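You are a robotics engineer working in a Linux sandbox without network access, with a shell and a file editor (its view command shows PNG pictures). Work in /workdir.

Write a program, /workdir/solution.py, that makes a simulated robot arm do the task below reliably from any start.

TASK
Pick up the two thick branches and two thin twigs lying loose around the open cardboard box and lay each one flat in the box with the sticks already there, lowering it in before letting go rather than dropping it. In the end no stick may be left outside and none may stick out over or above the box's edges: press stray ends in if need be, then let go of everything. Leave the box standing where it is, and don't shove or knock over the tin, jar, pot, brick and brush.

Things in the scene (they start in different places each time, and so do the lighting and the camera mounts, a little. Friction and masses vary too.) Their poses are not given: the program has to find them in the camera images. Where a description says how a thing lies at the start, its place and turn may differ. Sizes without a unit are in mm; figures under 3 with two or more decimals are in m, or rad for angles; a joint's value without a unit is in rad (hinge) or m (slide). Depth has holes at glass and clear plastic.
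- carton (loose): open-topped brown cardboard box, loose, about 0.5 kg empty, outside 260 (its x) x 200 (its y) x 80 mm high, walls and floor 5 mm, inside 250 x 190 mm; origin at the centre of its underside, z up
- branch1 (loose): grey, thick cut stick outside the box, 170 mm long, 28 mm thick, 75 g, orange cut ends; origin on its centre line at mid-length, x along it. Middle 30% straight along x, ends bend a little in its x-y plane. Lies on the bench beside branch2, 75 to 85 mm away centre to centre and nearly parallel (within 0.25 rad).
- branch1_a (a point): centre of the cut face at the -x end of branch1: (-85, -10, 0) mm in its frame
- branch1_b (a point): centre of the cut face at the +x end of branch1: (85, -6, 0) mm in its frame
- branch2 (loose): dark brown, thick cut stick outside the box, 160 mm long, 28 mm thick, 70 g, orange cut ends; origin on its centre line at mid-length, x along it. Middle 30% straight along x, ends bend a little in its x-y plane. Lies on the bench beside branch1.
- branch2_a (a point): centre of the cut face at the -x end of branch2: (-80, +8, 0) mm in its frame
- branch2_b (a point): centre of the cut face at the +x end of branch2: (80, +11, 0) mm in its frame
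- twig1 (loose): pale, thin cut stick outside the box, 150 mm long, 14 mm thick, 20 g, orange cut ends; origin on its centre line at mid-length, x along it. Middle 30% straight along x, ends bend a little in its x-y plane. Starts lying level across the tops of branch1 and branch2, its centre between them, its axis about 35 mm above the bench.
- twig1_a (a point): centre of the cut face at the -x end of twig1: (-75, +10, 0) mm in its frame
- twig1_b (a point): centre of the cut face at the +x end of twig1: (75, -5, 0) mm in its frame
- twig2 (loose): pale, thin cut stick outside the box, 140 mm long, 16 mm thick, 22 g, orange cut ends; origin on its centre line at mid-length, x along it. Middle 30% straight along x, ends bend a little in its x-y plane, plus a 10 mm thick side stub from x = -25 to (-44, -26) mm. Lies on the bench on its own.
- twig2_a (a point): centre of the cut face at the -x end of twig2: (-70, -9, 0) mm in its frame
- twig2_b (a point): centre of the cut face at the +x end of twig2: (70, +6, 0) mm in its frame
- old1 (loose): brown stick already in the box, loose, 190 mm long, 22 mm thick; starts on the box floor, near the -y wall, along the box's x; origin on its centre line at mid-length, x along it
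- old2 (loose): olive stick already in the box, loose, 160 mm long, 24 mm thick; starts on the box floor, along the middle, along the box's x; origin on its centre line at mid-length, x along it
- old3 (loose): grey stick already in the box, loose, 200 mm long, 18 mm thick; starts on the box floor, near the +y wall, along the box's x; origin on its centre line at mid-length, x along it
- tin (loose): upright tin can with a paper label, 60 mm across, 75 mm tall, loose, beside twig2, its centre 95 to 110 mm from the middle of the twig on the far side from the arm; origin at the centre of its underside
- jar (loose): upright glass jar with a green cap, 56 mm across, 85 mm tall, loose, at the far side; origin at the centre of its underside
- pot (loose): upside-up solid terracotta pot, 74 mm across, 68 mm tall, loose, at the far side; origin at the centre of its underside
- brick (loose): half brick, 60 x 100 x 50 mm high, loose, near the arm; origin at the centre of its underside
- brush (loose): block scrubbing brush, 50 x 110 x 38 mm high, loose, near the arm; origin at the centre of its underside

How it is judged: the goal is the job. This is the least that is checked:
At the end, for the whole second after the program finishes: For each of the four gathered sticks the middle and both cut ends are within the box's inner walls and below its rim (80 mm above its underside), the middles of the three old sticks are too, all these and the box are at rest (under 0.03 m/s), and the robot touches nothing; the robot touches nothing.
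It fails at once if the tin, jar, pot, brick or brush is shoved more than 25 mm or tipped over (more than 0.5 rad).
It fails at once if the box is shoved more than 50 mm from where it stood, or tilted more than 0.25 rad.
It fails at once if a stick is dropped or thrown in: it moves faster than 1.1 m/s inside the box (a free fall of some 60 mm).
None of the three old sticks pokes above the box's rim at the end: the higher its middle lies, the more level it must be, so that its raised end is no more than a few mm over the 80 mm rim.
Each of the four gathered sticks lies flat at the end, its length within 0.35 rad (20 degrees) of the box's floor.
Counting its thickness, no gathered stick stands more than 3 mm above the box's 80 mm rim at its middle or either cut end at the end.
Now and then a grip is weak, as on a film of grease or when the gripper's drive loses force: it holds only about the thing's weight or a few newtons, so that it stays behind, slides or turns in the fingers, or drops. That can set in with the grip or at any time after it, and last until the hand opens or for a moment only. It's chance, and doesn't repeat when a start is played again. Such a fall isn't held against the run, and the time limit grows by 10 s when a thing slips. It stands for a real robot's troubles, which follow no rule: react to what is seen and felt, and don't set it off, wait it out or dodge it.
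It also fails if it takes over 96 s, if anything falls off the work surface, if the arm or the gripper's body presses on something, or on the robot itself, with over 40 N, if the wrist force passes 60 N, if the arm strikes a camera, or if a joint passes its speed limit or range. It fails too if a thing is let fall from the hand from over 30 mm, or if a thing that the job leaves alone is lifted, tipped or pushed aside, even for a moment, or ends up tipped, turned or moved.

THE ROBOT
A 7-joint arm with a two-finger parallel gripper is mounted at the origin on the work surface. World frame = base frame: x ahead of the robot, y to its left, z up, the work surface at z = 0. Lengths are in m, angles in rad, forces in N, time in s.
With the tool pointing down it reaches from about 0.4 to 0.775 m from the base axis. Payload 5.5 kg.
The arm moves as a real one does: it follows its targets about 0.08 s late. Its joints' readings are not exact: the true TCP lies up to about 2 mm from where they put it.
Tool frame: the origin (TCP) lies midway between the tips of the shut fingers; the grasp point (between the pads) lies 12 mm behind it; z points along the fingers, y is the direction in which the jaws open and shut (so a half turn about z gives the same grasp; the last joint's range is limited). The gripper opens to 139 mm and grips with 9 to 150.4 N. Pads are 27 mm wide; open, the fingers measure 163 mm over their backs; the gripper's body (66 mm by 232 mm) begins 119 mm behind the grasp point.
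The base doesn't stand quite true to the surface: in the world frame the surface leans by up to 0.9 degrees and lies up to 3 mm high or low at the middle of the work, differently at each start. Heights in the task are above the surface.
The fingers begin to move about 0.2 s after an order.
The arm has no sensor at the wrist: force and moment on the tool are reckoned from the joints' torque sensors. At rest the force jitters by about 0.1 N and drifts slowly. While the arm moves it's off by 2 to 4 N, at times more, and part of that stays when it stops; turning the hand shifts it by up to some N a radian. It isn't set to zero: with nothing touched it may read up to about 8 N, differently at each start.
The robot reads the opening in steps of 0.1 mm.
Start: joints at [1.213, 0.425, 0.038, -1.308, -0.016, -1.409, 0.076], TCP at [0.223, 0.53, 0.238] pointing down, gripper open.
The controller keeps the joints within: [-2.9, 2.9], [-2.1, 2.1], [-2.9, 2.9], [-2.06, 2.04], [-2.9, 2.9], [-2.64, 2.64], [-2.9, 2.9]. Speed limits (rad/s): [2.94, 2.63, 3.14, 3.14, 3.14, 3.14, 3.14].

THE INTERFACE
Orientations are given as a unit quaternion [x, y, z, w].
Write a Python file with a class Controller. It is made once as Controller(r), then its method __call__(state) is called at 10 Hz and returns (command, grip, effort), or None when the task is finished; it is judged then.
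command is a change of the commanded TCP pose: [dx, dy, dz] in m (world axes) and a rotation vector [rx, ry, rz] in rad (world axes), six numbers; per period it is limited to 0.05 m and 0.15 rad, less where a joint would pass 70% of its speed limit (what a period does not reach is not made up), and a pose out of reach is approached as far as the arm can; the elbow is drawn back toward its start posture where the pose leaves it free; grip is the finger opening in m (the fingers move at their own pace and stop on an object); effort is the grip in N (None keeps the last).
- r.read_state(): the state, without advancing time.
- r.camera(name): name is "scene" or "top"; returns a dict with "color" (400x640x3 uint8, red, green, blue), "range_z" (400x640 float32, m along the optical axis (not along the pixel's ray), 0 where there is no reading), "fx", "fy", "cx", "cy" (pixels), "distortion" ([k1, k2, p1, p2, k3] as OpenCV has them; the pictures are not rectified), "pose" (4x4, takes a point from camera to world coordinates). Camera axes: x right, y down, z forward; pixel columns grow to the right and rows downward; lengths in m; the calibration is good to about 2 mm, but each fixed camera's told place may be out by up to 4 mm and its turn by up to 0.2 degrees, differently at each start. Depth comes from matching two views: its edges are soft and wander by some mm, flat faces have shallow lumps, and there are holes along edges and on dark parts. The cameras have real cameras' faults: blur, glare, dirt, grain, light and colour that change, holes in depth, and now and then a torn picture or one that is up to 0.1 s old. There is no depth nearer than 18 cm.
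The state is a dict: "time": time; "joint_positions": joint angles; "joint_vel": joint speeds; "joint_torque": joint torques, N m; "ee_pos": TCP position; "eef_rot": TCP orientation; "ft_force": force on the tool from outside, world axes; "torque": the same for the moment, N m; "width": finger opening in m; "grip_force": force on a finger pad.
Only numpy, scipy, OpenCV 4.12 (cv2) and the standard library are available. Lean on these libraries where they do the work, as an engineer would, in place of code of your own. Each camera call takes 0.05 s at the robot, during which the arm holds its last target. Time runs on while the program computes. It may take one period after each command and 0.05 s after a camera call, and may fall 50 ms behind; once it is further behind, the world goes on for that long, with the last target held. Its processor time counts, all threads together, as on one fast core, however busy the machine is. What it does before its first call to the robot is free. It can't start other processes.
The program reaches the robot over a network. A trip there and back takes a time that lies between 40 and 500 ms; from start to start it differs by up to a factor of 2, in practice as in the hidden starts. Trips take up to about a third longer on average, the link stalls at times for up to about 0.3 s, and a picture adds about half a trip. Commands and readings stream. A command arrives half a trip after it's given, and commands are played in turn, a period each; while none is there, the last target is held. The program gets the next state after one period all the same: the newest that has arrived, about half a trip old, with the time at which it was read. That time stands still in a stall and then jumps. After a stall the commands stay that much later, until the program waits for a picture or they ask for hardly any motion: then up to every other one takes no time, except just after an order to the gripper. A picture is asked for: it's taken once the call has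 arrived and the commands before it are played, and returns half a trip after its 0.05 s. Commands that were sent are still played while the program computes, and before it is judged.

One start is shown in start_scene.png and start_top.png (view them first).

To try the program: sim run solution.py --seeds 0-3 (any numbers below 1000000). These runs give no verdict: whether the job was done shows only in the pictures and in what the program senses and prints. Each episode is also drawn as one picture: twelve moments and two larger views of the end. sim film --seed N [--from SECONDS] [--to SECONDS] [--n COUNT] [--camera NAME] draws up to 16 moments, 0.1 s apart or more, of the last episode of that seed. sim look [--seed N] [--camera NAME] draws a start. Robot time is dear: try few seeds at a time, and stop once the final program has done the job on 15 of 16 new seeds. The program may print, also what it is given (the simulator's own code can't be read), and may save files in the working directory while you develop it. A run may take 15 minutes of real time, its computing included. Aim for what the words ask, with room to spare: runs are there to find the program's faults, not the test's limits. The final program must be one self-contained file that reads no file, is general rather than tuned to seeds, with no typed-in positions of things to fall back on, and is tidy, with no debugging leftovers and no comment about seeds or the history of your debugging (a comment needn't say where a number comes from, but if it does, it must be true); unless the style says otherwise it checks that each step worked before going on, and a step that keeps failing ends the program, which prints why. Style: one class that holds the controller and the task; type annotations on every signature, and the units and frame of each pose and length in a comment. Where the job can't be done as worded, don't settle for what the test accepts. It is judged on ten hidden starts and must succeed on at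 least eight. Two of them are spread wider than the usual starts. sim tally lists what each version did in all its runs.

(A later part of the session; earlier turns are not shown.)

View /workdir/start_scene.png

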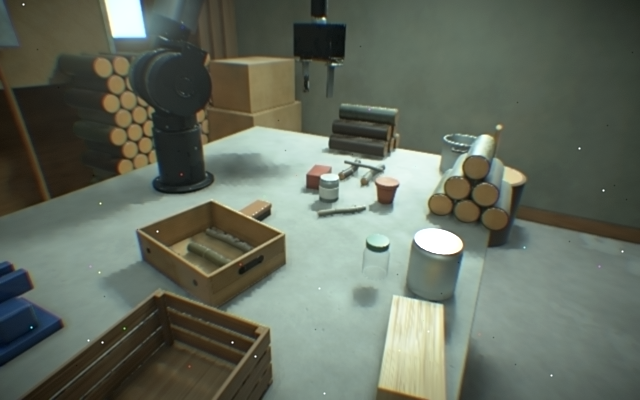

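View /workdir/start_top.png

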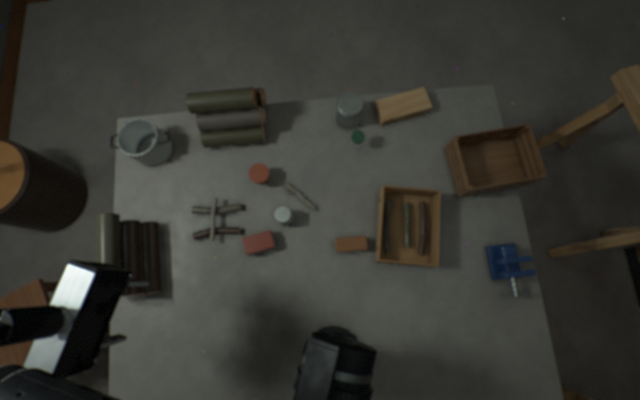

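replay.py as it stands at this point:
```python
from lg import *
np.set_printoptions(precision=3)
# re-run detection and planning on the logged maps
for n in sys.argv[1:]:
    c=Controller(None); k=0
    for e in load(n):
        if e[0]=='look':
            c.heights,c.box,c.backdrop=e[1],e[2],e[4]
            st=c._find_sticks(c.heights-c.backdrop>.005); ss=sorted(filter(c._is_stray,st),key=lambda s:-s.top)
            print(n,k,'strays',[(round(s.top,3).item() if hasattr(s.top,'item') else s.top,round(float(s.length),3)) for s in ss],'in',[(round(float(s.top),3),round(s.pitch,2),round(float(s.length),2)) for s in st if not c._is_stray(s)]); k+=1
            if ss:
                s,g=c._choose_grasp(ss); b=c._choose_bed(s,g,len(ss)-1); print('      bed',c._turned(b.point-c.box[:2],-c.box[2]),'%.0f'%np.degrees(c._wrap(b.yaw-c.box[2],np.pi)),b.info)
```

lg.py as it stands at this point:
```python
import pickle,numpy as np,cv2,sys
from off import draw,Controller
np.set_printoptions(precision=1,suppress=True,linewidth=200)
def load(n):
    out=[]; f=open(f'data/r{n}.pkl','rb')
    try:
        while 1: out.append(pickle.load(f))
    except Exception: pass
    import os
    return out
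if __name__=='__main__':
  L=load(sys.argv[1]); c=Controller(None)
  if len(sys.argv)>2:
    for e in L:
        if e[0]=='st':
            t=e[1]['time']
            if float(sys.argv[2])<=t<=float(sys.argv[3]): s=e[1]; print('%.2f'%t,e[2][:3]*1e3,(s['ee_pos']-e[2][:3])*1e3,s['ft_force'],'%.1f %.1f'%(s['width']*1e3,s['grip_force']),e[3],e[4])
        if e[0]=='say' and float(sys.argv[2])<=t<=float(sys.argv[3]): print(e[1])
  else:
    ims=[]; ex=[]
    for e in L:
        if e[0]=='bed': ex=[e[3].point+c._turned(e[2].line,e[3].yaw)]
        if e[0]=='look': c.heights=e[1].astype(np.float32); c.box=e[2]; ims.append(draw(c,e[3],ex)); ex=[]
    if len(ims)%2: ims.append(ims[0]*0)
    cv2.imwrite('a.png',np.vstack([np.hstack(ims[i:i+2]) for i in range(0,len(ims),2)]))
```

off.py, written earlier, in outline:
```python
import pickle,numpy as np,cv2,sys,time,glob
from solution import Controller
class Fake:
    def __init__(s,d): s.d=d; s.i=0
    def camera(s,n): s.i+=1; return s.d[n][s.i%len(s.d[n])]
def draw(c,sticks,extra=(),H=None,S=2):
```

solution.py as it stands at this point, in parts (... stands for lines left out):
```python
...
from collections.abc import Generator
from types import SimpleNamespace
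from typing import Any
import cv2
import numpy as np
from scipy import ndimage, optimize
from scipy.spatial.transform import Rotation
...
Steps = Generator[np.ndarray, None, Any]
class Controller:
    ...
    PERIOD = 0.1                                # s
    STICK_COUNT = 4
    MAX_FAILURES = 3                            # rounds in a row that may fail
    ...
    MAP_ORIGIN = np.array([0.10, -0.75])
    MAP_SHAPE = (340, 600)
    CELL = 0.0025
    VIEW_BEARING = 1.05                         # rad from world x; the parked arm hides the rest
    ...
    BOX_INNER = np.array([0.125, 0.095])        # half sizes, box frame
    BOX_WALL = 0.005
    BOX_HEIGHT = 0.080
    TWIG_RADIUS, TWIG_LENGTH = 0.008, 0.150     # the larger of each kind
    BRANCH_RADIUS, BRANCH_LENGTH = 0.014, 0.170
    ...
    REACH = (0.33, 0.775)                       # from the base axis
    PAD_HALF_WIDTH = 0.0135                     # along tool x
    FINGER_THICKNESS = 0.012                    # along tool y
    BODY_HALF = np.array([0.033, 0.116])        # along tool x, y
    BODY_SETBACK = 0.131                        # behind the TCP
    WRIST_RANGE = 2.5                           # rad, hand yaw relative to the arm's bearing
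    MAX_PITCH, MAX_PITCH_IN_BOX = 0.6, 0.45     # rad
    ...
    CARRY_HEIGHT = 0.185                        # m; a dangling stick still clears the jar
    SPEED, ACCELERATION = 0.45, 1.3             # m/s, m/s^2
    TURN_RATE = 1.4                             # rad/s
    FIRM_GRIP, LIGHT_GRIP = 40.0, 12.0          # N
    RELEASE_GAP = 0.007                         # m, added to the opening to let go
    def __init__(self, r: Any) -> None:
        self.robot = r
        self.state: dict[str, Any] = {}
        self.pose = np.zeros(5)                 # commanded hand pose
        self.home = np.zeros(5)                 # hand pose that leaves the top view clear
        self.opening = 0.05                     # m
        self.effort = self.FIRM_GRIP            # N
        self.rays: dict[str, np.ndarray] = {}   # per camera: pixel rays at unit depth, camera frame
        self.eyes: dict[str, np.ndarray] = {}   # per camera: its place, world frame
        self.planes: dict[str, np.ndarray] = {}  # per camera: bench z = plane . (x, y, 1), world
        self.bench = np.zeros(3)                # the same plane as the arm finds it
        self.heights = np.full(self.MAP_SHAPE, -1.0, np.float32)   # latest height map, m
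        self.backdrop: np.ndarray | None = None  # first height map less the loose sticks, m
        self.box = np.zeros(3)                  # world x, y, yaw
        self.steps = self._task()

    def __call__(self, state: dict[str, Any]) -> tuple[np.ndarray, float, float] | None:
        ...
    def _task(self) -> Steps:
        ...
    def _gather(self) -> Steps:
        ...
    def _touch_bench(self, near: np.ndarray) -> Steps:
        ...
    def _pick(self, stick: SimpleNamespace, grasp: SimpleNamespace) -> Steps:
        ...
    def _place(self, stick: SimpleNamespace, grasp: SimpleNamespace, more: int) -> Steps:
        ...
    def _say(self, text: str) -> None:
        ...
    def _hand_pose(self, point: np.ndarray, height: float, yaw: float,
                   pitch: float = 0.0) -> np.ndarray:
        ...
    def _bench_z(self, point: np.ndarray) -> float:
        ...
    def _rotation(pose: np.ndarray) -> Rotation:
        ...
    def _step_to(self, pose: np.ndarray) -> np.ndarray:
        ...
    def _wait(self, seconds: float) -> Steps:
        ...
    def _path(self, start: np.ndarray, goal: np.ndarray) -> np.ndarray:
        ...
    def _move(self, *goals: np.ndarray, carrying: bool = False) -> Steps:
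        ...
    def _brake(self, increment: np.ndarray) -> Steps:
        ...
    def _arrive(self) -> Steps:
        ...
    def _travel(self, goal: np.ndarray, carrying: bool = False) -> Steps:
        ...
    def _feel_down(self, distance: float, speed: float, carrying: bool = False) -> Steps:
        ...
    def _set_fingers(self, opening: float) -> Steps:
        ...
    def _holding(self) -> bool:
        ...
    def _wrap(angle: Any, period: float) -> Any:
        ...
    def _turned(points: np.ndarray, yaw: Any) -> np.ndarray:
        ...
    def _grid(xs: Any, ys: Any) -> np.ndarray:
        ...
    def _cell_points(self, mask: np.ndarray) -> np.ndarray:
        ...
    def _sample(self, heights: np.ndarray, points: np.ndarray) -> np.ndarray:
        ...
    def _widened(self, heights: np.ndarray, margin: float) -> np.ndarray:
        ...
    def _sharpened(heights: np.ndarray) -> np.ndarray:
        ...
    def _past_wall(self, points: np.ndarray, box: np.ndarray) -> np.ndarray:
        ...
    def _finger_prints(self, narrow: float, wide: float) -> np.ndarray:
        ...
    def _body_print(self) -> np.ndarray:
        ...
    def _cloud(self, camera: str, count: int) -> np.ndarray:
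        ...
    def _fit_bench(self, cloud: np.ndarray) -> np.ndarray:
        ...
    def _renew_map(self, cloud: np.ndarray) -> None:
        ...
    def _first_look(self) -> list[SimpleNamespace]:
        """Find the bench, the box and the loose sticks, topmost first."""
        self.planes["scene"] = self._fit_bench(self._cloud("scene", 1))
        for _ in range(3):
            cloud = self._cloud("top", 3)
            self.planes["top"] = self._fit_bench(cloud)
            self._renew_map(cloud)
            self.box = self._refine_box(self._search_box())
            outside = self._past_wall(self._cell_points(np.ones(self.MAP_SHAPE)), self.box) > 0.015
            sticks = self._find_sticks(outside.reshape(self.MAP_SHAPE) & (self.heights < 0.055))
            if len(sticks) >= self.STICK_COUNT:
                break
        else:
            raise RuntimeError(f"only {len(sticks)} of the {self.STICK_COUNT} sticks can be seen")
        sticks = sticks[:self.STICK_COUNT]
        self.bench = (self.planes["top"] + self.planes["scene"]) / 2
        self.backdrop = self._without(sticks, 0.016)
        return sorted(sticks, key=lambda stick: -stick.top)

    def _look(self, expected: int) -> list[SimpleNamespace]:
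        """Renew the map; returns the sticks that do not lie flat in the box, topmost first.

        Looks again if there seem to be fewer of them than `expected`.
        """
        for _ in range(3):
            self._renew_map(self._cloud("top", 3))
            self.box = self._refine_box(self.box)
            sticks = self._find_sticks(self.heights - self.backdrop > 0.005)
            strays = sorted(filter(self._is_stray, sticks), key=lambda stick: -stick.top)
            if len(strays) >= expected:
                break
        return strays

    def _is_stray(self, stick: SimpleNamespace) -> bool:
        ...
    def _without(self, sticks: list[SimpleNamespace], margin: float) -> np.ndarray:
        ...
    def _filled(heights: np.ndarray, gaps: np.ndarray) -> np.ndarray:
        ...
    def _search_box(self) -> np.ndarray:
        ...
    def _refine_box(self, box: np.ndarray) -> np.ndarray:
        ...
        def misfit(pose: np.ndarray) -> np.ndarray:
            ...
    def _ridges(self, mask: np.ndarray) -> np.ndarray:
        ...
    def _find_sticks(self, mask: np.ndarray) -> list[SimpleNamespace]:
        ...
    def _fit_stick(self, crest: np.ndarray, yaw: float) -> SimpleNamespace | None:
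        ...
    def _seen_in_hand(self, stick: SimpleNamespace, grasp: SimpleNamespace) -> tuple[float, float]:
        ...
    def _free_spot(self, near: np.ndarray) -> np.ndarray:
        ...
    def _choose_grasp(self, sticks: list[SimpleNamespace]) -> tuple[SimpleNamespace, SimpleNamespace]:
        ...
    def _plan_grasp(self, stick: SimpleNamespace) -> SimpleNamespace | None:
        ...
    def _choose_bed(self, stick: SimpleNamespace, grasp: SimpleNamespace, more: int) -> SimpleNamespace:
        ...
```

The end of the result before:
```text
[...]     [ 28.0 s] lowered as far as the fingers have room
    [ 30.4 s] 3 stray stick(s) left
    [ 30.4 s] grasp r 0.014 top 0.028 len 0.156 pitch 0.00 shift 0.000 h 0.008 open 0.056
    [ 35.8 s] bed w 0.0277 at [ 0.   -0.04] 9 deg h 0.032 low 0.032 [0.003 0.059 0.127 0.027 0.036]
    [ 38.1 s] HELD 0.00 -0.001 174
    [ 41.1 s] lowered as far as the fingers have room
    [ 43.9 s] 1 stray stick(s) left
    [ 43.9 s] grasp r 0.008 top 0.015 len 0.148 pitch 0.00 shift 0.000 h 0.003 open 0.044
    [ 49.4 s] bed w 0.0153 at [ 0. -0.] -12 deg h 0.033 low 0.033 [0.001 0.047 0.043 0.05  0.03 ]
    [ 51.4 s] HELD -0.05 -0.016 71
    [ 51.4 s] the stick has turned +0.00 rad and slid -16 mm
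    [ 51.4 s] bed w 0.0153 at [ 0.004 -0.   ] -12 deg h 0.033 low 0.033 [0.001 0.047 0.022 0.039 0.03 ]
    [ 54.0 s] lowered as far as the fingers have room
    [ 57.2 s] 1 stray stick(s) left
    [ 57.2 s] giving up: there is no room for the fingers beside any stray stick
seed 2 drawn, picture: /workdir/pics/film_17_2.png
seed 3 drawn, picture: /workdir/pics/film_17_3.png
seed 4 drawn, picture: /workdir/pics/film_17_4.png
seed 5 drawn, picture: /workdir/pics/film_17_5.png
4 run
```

```bash
cd /workdir; sim tally | tail -2; python3 replay.py 6 | grep strays; python3 lg.py 6; cat > fin.py <<'E'
import cv2,sys,numpy as np,glob
ims=[]
for f in sys.argv[1:]:
    im=cv2.imread(f); a=im[675:]; t=cv2.resize(a[90:330,110:480],None,fx=1.5,fy=1.5); s=cv2.resize(a[140:380,680:1050],None,fx=1.5,fy=1.5)
    x=np.hstack([t,s]); cv2.putText(x,f.split('_')[-1],(5,20),0,.7,(0,255,255),2); ims.append(x)
if len(ims)%2: ims.append(ims[0]*0)
cv2.imwrite('b.png',np.vstack([np.hstack(ims[i:i+2]) for i in range(0,len(ims),2)]))
E
python3 fin.py pics/film_17_*.png
```

View /workdir/a.png

View /workdir/b.png

```text
version 7, dev.py: 4 runs, on seeds 2-5; peak wrist force 23 N, highest fall 6 mm, largest shift of a thing to be left alone 0 mm
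The program as it stands hasn't run.
6 0 strays [(0.039, 0.144), (0.028, 0.156), (0.027, 0.168), (0.016, 0.15)] in []
6 1 strays [(0.028, 0.168), (0.027, 0.156), (0.016, 0.148)] in [(0.025, -0.14, 0.16)]
6 2 strays [(0.11, 0.198), (0.028, 0.156), (0.017, 0.148)] in [(0.033, 0.0, 0.19), (0.024, -0.14, 0.16)]
6 3 strays [(0.015, 0.148)] in [(0.032, 0.0, 0.18), (0.034, 0.0, 0.16), (0.022, 0.11, 0.16)]
6 4 strays [(0.107, 0.2)] in [(0.032, 0.0, 0.19), (0.034, 0.0, 0.15), (0.023, 0.12, 0.16), (0.03, -0.14, 0.15), (0.027, 0.26, 0.13)]
Traceback (most recent call last):
  File "/workdir/replay.py", line 12, in <module>
    s,g=c._choose_grasp(ss); b=c._choose_bed(s,g,len(ss)-1); print('      bed',c._turned(b.point-c.box[:2],-c.box[2]),'%.0f'%np.degrees(c._wrap(b.yaw-c.box[2],np.pi)),b.info)
        ~~~~~~~~~~~~~~~^^^^
  File "/workdir/solution.py", line 684, in _choose_grasp
    raise RuntimeError("there is no room for the fingers beside any stray stick")
RuntimeError: there is no room for the fingers beside any stray stick
```

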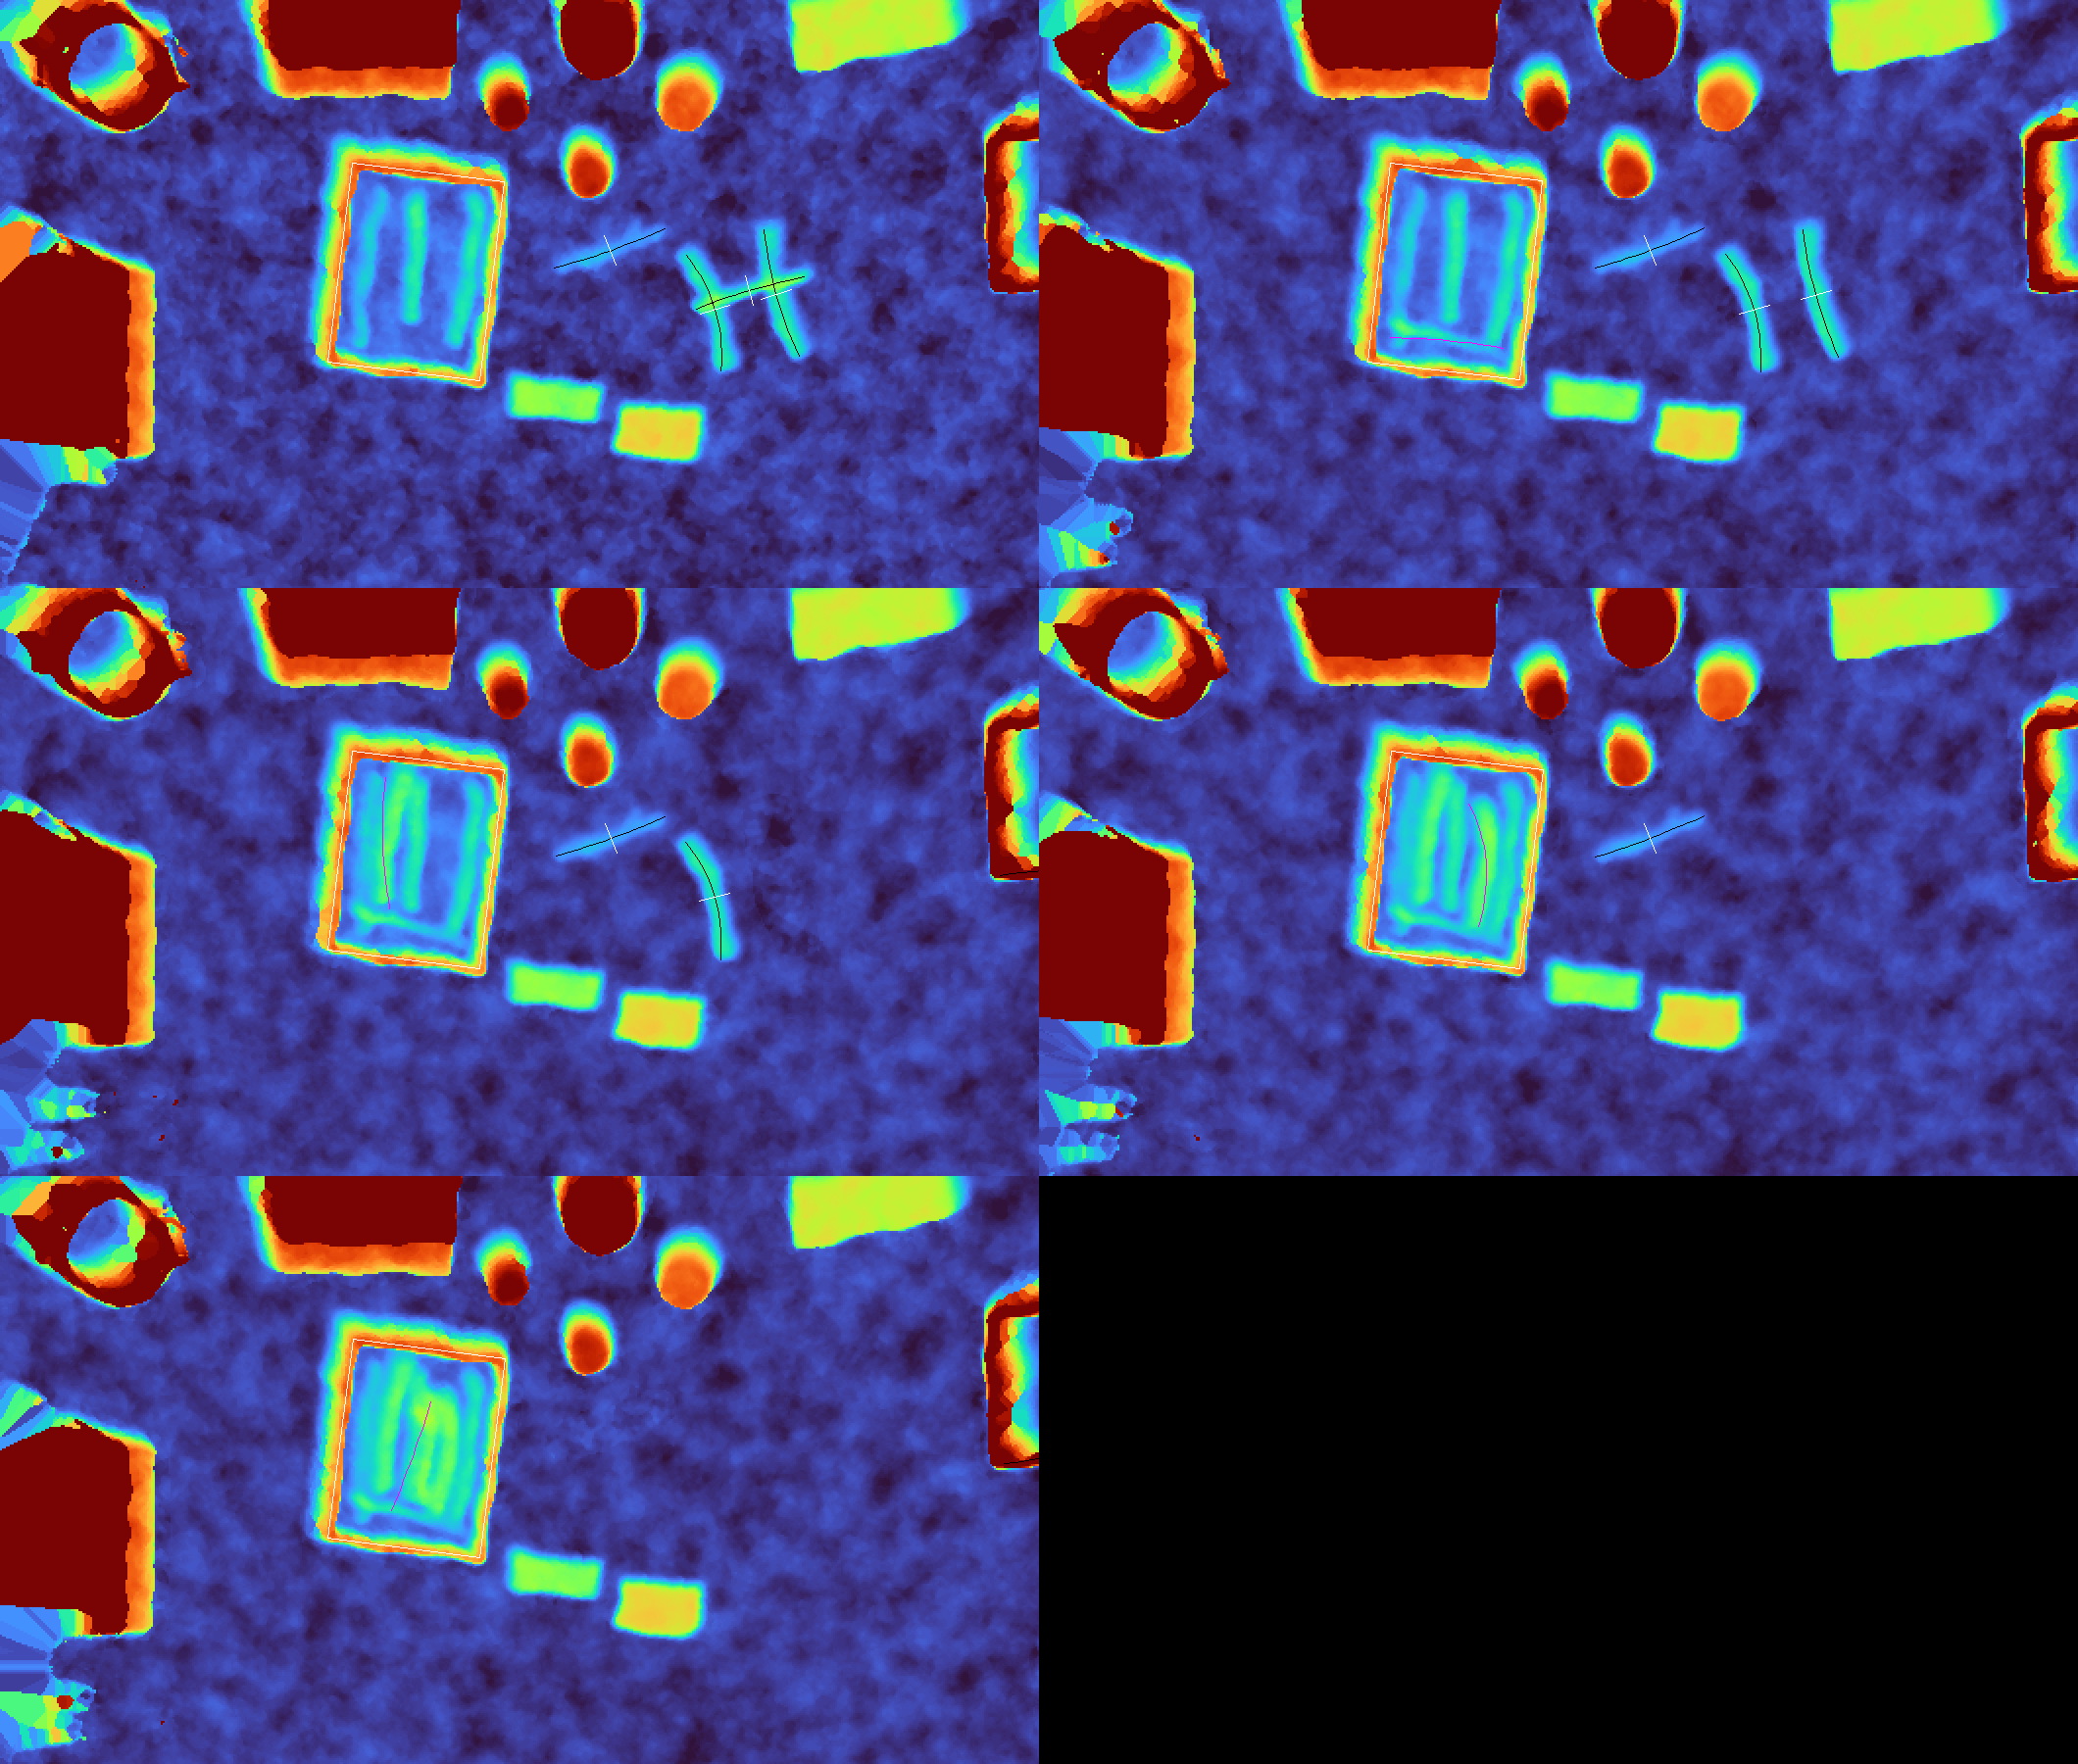

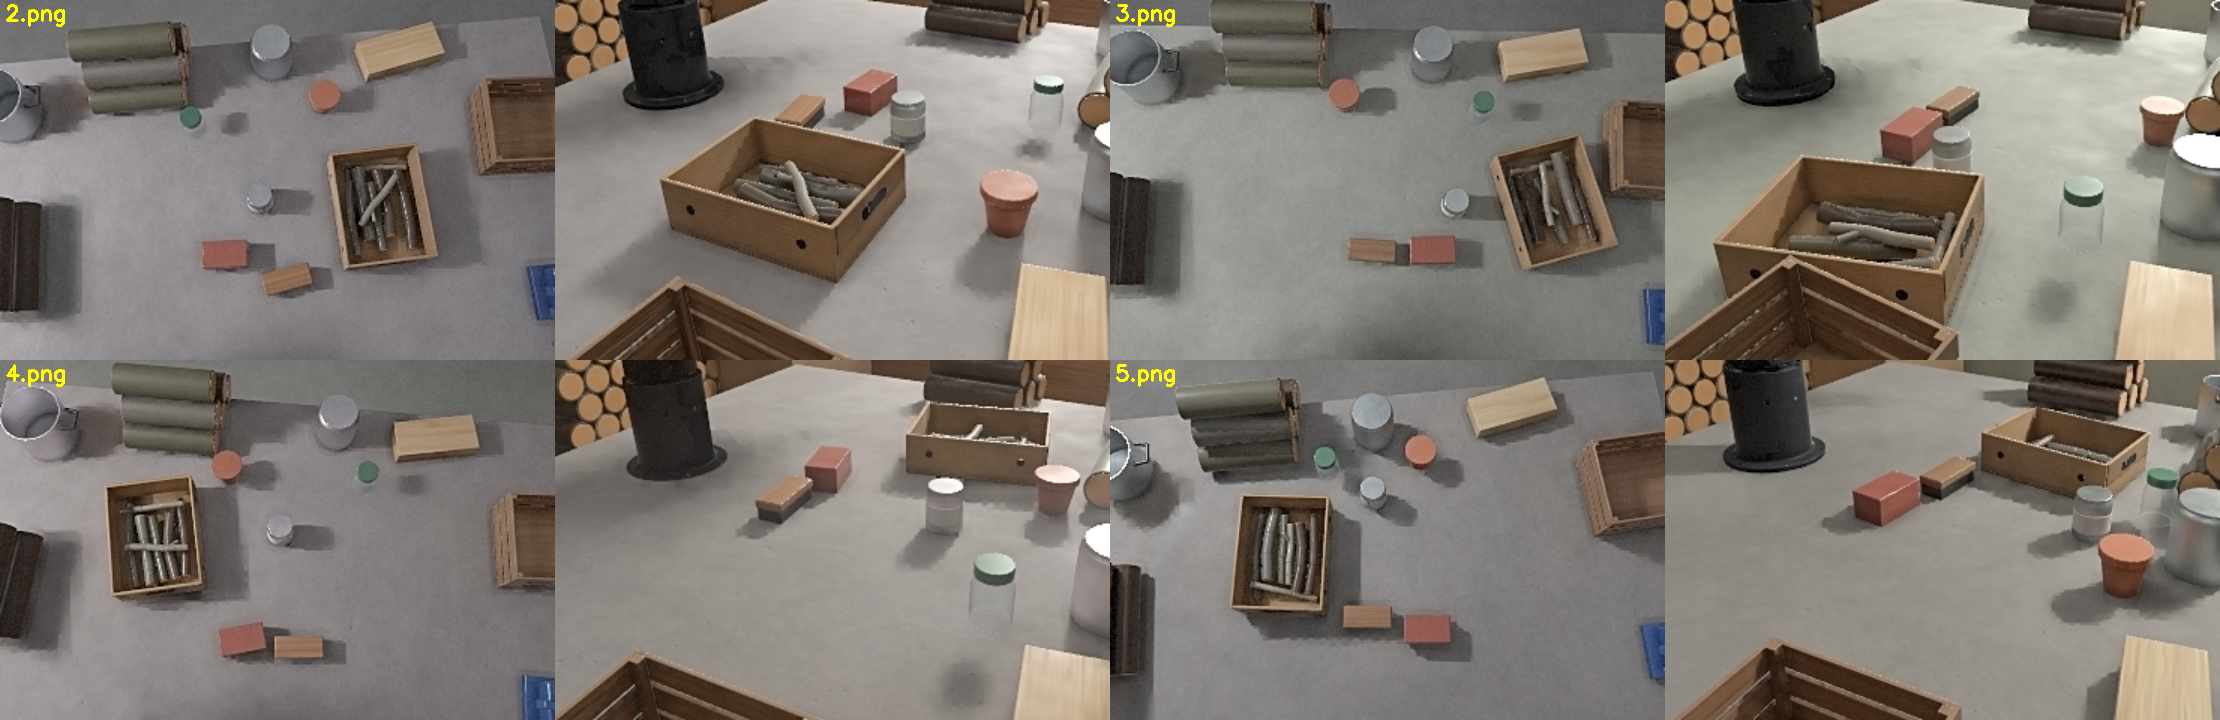

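```bash
cd /workdir; python3 - <<'E'
s=open('solution.py').read()
def rep(a,b):
    global s
    assert s.count(a)==1,a
    s=s.replace(a,b)
rep("self._find_sticks(self.heights - self.backdrop > 0.005)","self._find_sticks(self.heights > self.backdrop)")
rep("        self.backdrop = self._without(sticks, 0.016)\n","""        # Edges wander from picture to picture, and tall thin walls waver in height.
        self.backdrop = 1.15 * self._widened(self._without(sticks, 0.018), 0.005).clip(0) + 0.003
""")
rep("self.backdrop: np.ndarray | None = None  # first height map less the loose sticks, m","self.backdrop = np.zeros(self.MAP_SHAPE)  # height above which a thing is a moved stick, m")
open('solution.py','w').write(s)
E
cat > replay.py <<'E'
from lg import *
np.set_printoptions(precision=3)
for n in sys.argv[1:]:
    c=Controller(None); k=0
    for e in load(n):
        if e[0]=='look':
            c.heights,c.box=e[1],e[2]
            if k==0: c.backdrop=1.15*c._widened(c._without(e[3],.018),.005).clip(0)+.003
            st=c._find_sticks(c.heights>c.backdrop); ss=sorted(filter(c._is_stray,st),key=lambda s:-s.top)
            print(n,k,'strays',[(round(float(s.top),3),round(float(s.length),3)) for s in ss],'in',[(round(float(s.top),3),round(s.pitch,2),round(float(s.length),2)) for s in st if not c._is_stray(s)]); k+=1
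E
python3 replay.py 1 2 3 4 5 6
cat > bias.py <<'E'
from lg import *
from off import Fake
from scipy import optimize
for n in sys.argv[1:]:
    L=load(n); c=Controller(None)
    looks=[e for e in L if e[0]=='look']; bed=[e for e in L if e[0]=='bed'][0]
    c.heights,c.box=looks[1][1],looks[1][2]
    st=c._find_sticks(c.heights-looks[0][1]>.005)
    s=min(st,key=lambda s:np.linalg.norm(s.centre-bed[3].point))
    d=c._turned(s.centre-bed[3].point,-c.box[2])
    # box as seen by the scene camera
    f=[e[2] for e in L if e[0]=='pic' and e[1]=='scene'][0]; c.robot=Fake({'scene':[f]}); P=c._cloud('scene',1); pl=c._fit_bench(P); P=P.reshape(-1,3); h=P[:,2]-P[:,:2]@pl[:2]-pl[2]
    Q=P[(h>.045)&(h<.07)][:,:2]; Q=Q[abs(c._past_wall(Q,c.box))<.02]
    b=optimize.least_squares(lambda p:c._past_wall(Q,p)-.0025,c.box,loss='cauchy',f_scale=.003).x
    # finger as seen by the scene camera
    o=[]
    for e in L:
        if e[0]=='pic' and e[1]=='scene' and e[3]['time']>1:
            c.robot=Fake({'scene':[e[2]]}); P=c._cloud('scene',1).reshape(-1,3)-e[4][:3]; P=P[(np.hypot(P[:,0],P[:,1])<.04)&(P[:,2]>.03)&(P[:,2]<.1)]
            T=c._turned(P[:,:2],-e[4][3]); v=c._turned(c.eyes['scene'][:2]-e[4][:2],-e[4][3]); w=e[3]['width']/2
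            def r(p):
                q=T-p; q=np.c_[abs(q[:,0])-.0135,abs(abs(q[:,1])-w-.006)-.006]; return q.max(1)
            o.append(c._turned(optimize.least_squares(r,[0,0],loss='cauchy',f_scale=.002).x,e[4][3])*1e3)
    print(n,'twig seen-planned (box)',d*1e3,'top-scene box',(c.box-b)[:2]*1e3,'scene-true hand',*o)
E
python3 bias.py 1 2 3 4 5 6
```

```text
1 0 strays [(0.041, 0.144), (0.028, 0.17), (0.027, 0.164), (0.016, 0.14)] in []
1 1 strays [(0.028, 0.164), (0.028, 0.172), (0.016, 0.138)] in [(0.041, 0.0, 0.17)]
1 2 strays [(0.03, 0.17), (0.016, 0.138)] in [(0.032, 0.0, 0.17), (0.033, 0.0, 0.11)]
1 3 strays [(0.016, 0.138)] in [(0.032, 0.0, 0.19), (0.032, 0.0, 0.16), (0.025, -0.17, 0.14)]
1 4 strays [(0.016, 0.144)] in [(0.032, 0.0, 0.19), (0.032, 0.0, 0.16), (0.032, 0.0, 0.11)]
2 0 strays [(0.042, 0.148), (0.03, 0.152), (0.029, 0.162), (0.013, 0.142)] in []
2 1 strays [(0.029, 0.166), (0.029, 0.154), (0.012, 0.144)] in [(0.035, 0.0, 0.17)]
2 2 strays [(0.029, 0.154), (0.012, 0.152)] in [(0.048, 0.27, 0.17), (0.034, 0.0, 0.17)]
2 3 strays [(0.014, 0.142)] in [(0.048, 0.26, 0.17), (0.042, 0.25, 0.17), (0.037, 0.0, 0.16)]
2 4 strays [] in [(0.049, 0.0, 0.14), (0.048, -0.27, 0.16), (0.036, 0.27, 0.21), (0.038, 0.0, 0.17)]
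2 5 strays [] in [(0.047, 0.0, 0.15), (0.048, -0.27, 0.16), (0.043, -0.24, 0.16), (0.036, 0.0, 0.17)]
3 0 strays [(0.042, 0.142), (0.029, 0.158), (0.025, 0.174), (0.016, 0.12), (0.014, 0.142)] in []
3 1 strays [(0.028, 0.158), (0.028, 0.174), (0.014, 0.14)] in []
3 2 strays [(0.028, 0.17), (0.014, 0.142)] in [(0.033, 0.0, 0.16), (0.014, 0.0, 0.16)]
3 3 strays [(0.014, 0.138)] in [(0.035, 0.0, 0.16), (0.033, 0.0, 0.17)]
3 4 strays [] in [(0.051, 0.0, 0.14), (0.035, 0.0, 0.17), (0.035, 0.0, 0.17)]
4 0 strays [(0.041, 0.146), (0.029, 0.174), (0.028, 0.162), (0.013, 0.14)] in []
4 1 strays [(0.029, 0.162), (0.028, 0.174), (0.014, 0.138)] in [(0.034, 0.0, 0.16)]
4 2 strays [(0.027, 0.174), (0.014, 0.138)] in [(0.033, 0.0, 0.19), (0.033, 0.0, 0.16)]
4 3 strays [(0.014, 0.142)] in [(0.037, 0.0, 0.18), (0.033, 0.0, 0.19), (0.029, 0.0, 0.16)]
4 4 strays [] in [(0.033, 0.0, 0.17), (0.038, 0.0, 0.18), (0.033, 0.0, 0.19), (0.048, 0.0, 0.14)]
5 0 strays [(0.039, 0.15), (0.028, 0.156), (0.027, 0.168), (0.015, 0.152)] in []
5 1 strays [(0.027, 0.17), (0.026, 0.158), (0.016, 0.15)] in [(0.024, -0.1, 0.17)]
5 2 strays [(0.027, 0.162), (0.016, 0.148)] in [(0.035, 0.14, 0.21), (0.026, -0.1, 0.13)]
5 3 strays [(0.016, 0.148)] in [(0.038, 0.11, 0.17), (0.036, 0.0, 0.16), (0.026, 0.09, 0.12)]
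5 4 strays [] in [(0.039, -0.12, 0.18), (0.035, 0.0, 0.16), (0.045, 0.0, 0.14), (0.024, 0.0, 0.13)]
6 0 strays [(0.039, 0.144), (0.028, 0.154), (0.027, 0.168), (0.016, 0.15)] in []
6 1 strays [(0.028, 0.168), (0.027, 0.156), (0.016, 0.148)] in [(0.025, 0.14, 0.16)]
6 2 strays [(0.028, 0.156), (0.017, 0.148)] in [(0.033, 0.0, 0.19), (0.025, 0.14, 0.16)]
6 3 strays [(0.015, 0.148)] in [(0.032, 0.0, 0.18), (0.034, 0.0, 0.16), (0.022, -0.12, 0.16)]
6 4 strays [] in [(0.032, 0.0, 0.17), (0.034, 0.0, 0.15), (0.022, -0.12, 0.16), (0.03, 0.14, 0.15)]
1 twig seen-planned (box) [9.2 8.6] top-scene box [5. 2.] scene-true hand [-2.4 -1.2] [-0.9  0.9] [-3.2 -4.3]
2 twig seen-planned (box) [10.4 15.2] top-scene box [-1.8 14.7] scene-true hand [-1.1  0.2] [-3.2 -5.1] [-4.1 -5.6] [-0.  -0.3]
Traceback (most recent call last):
  File "/workdir/bias.py", line 9, in <module>
    s=min(st,key=lambda s:np.linalg.norm(s.centre-bed[3].point))
ValueError: min() iterable argument is empty
```

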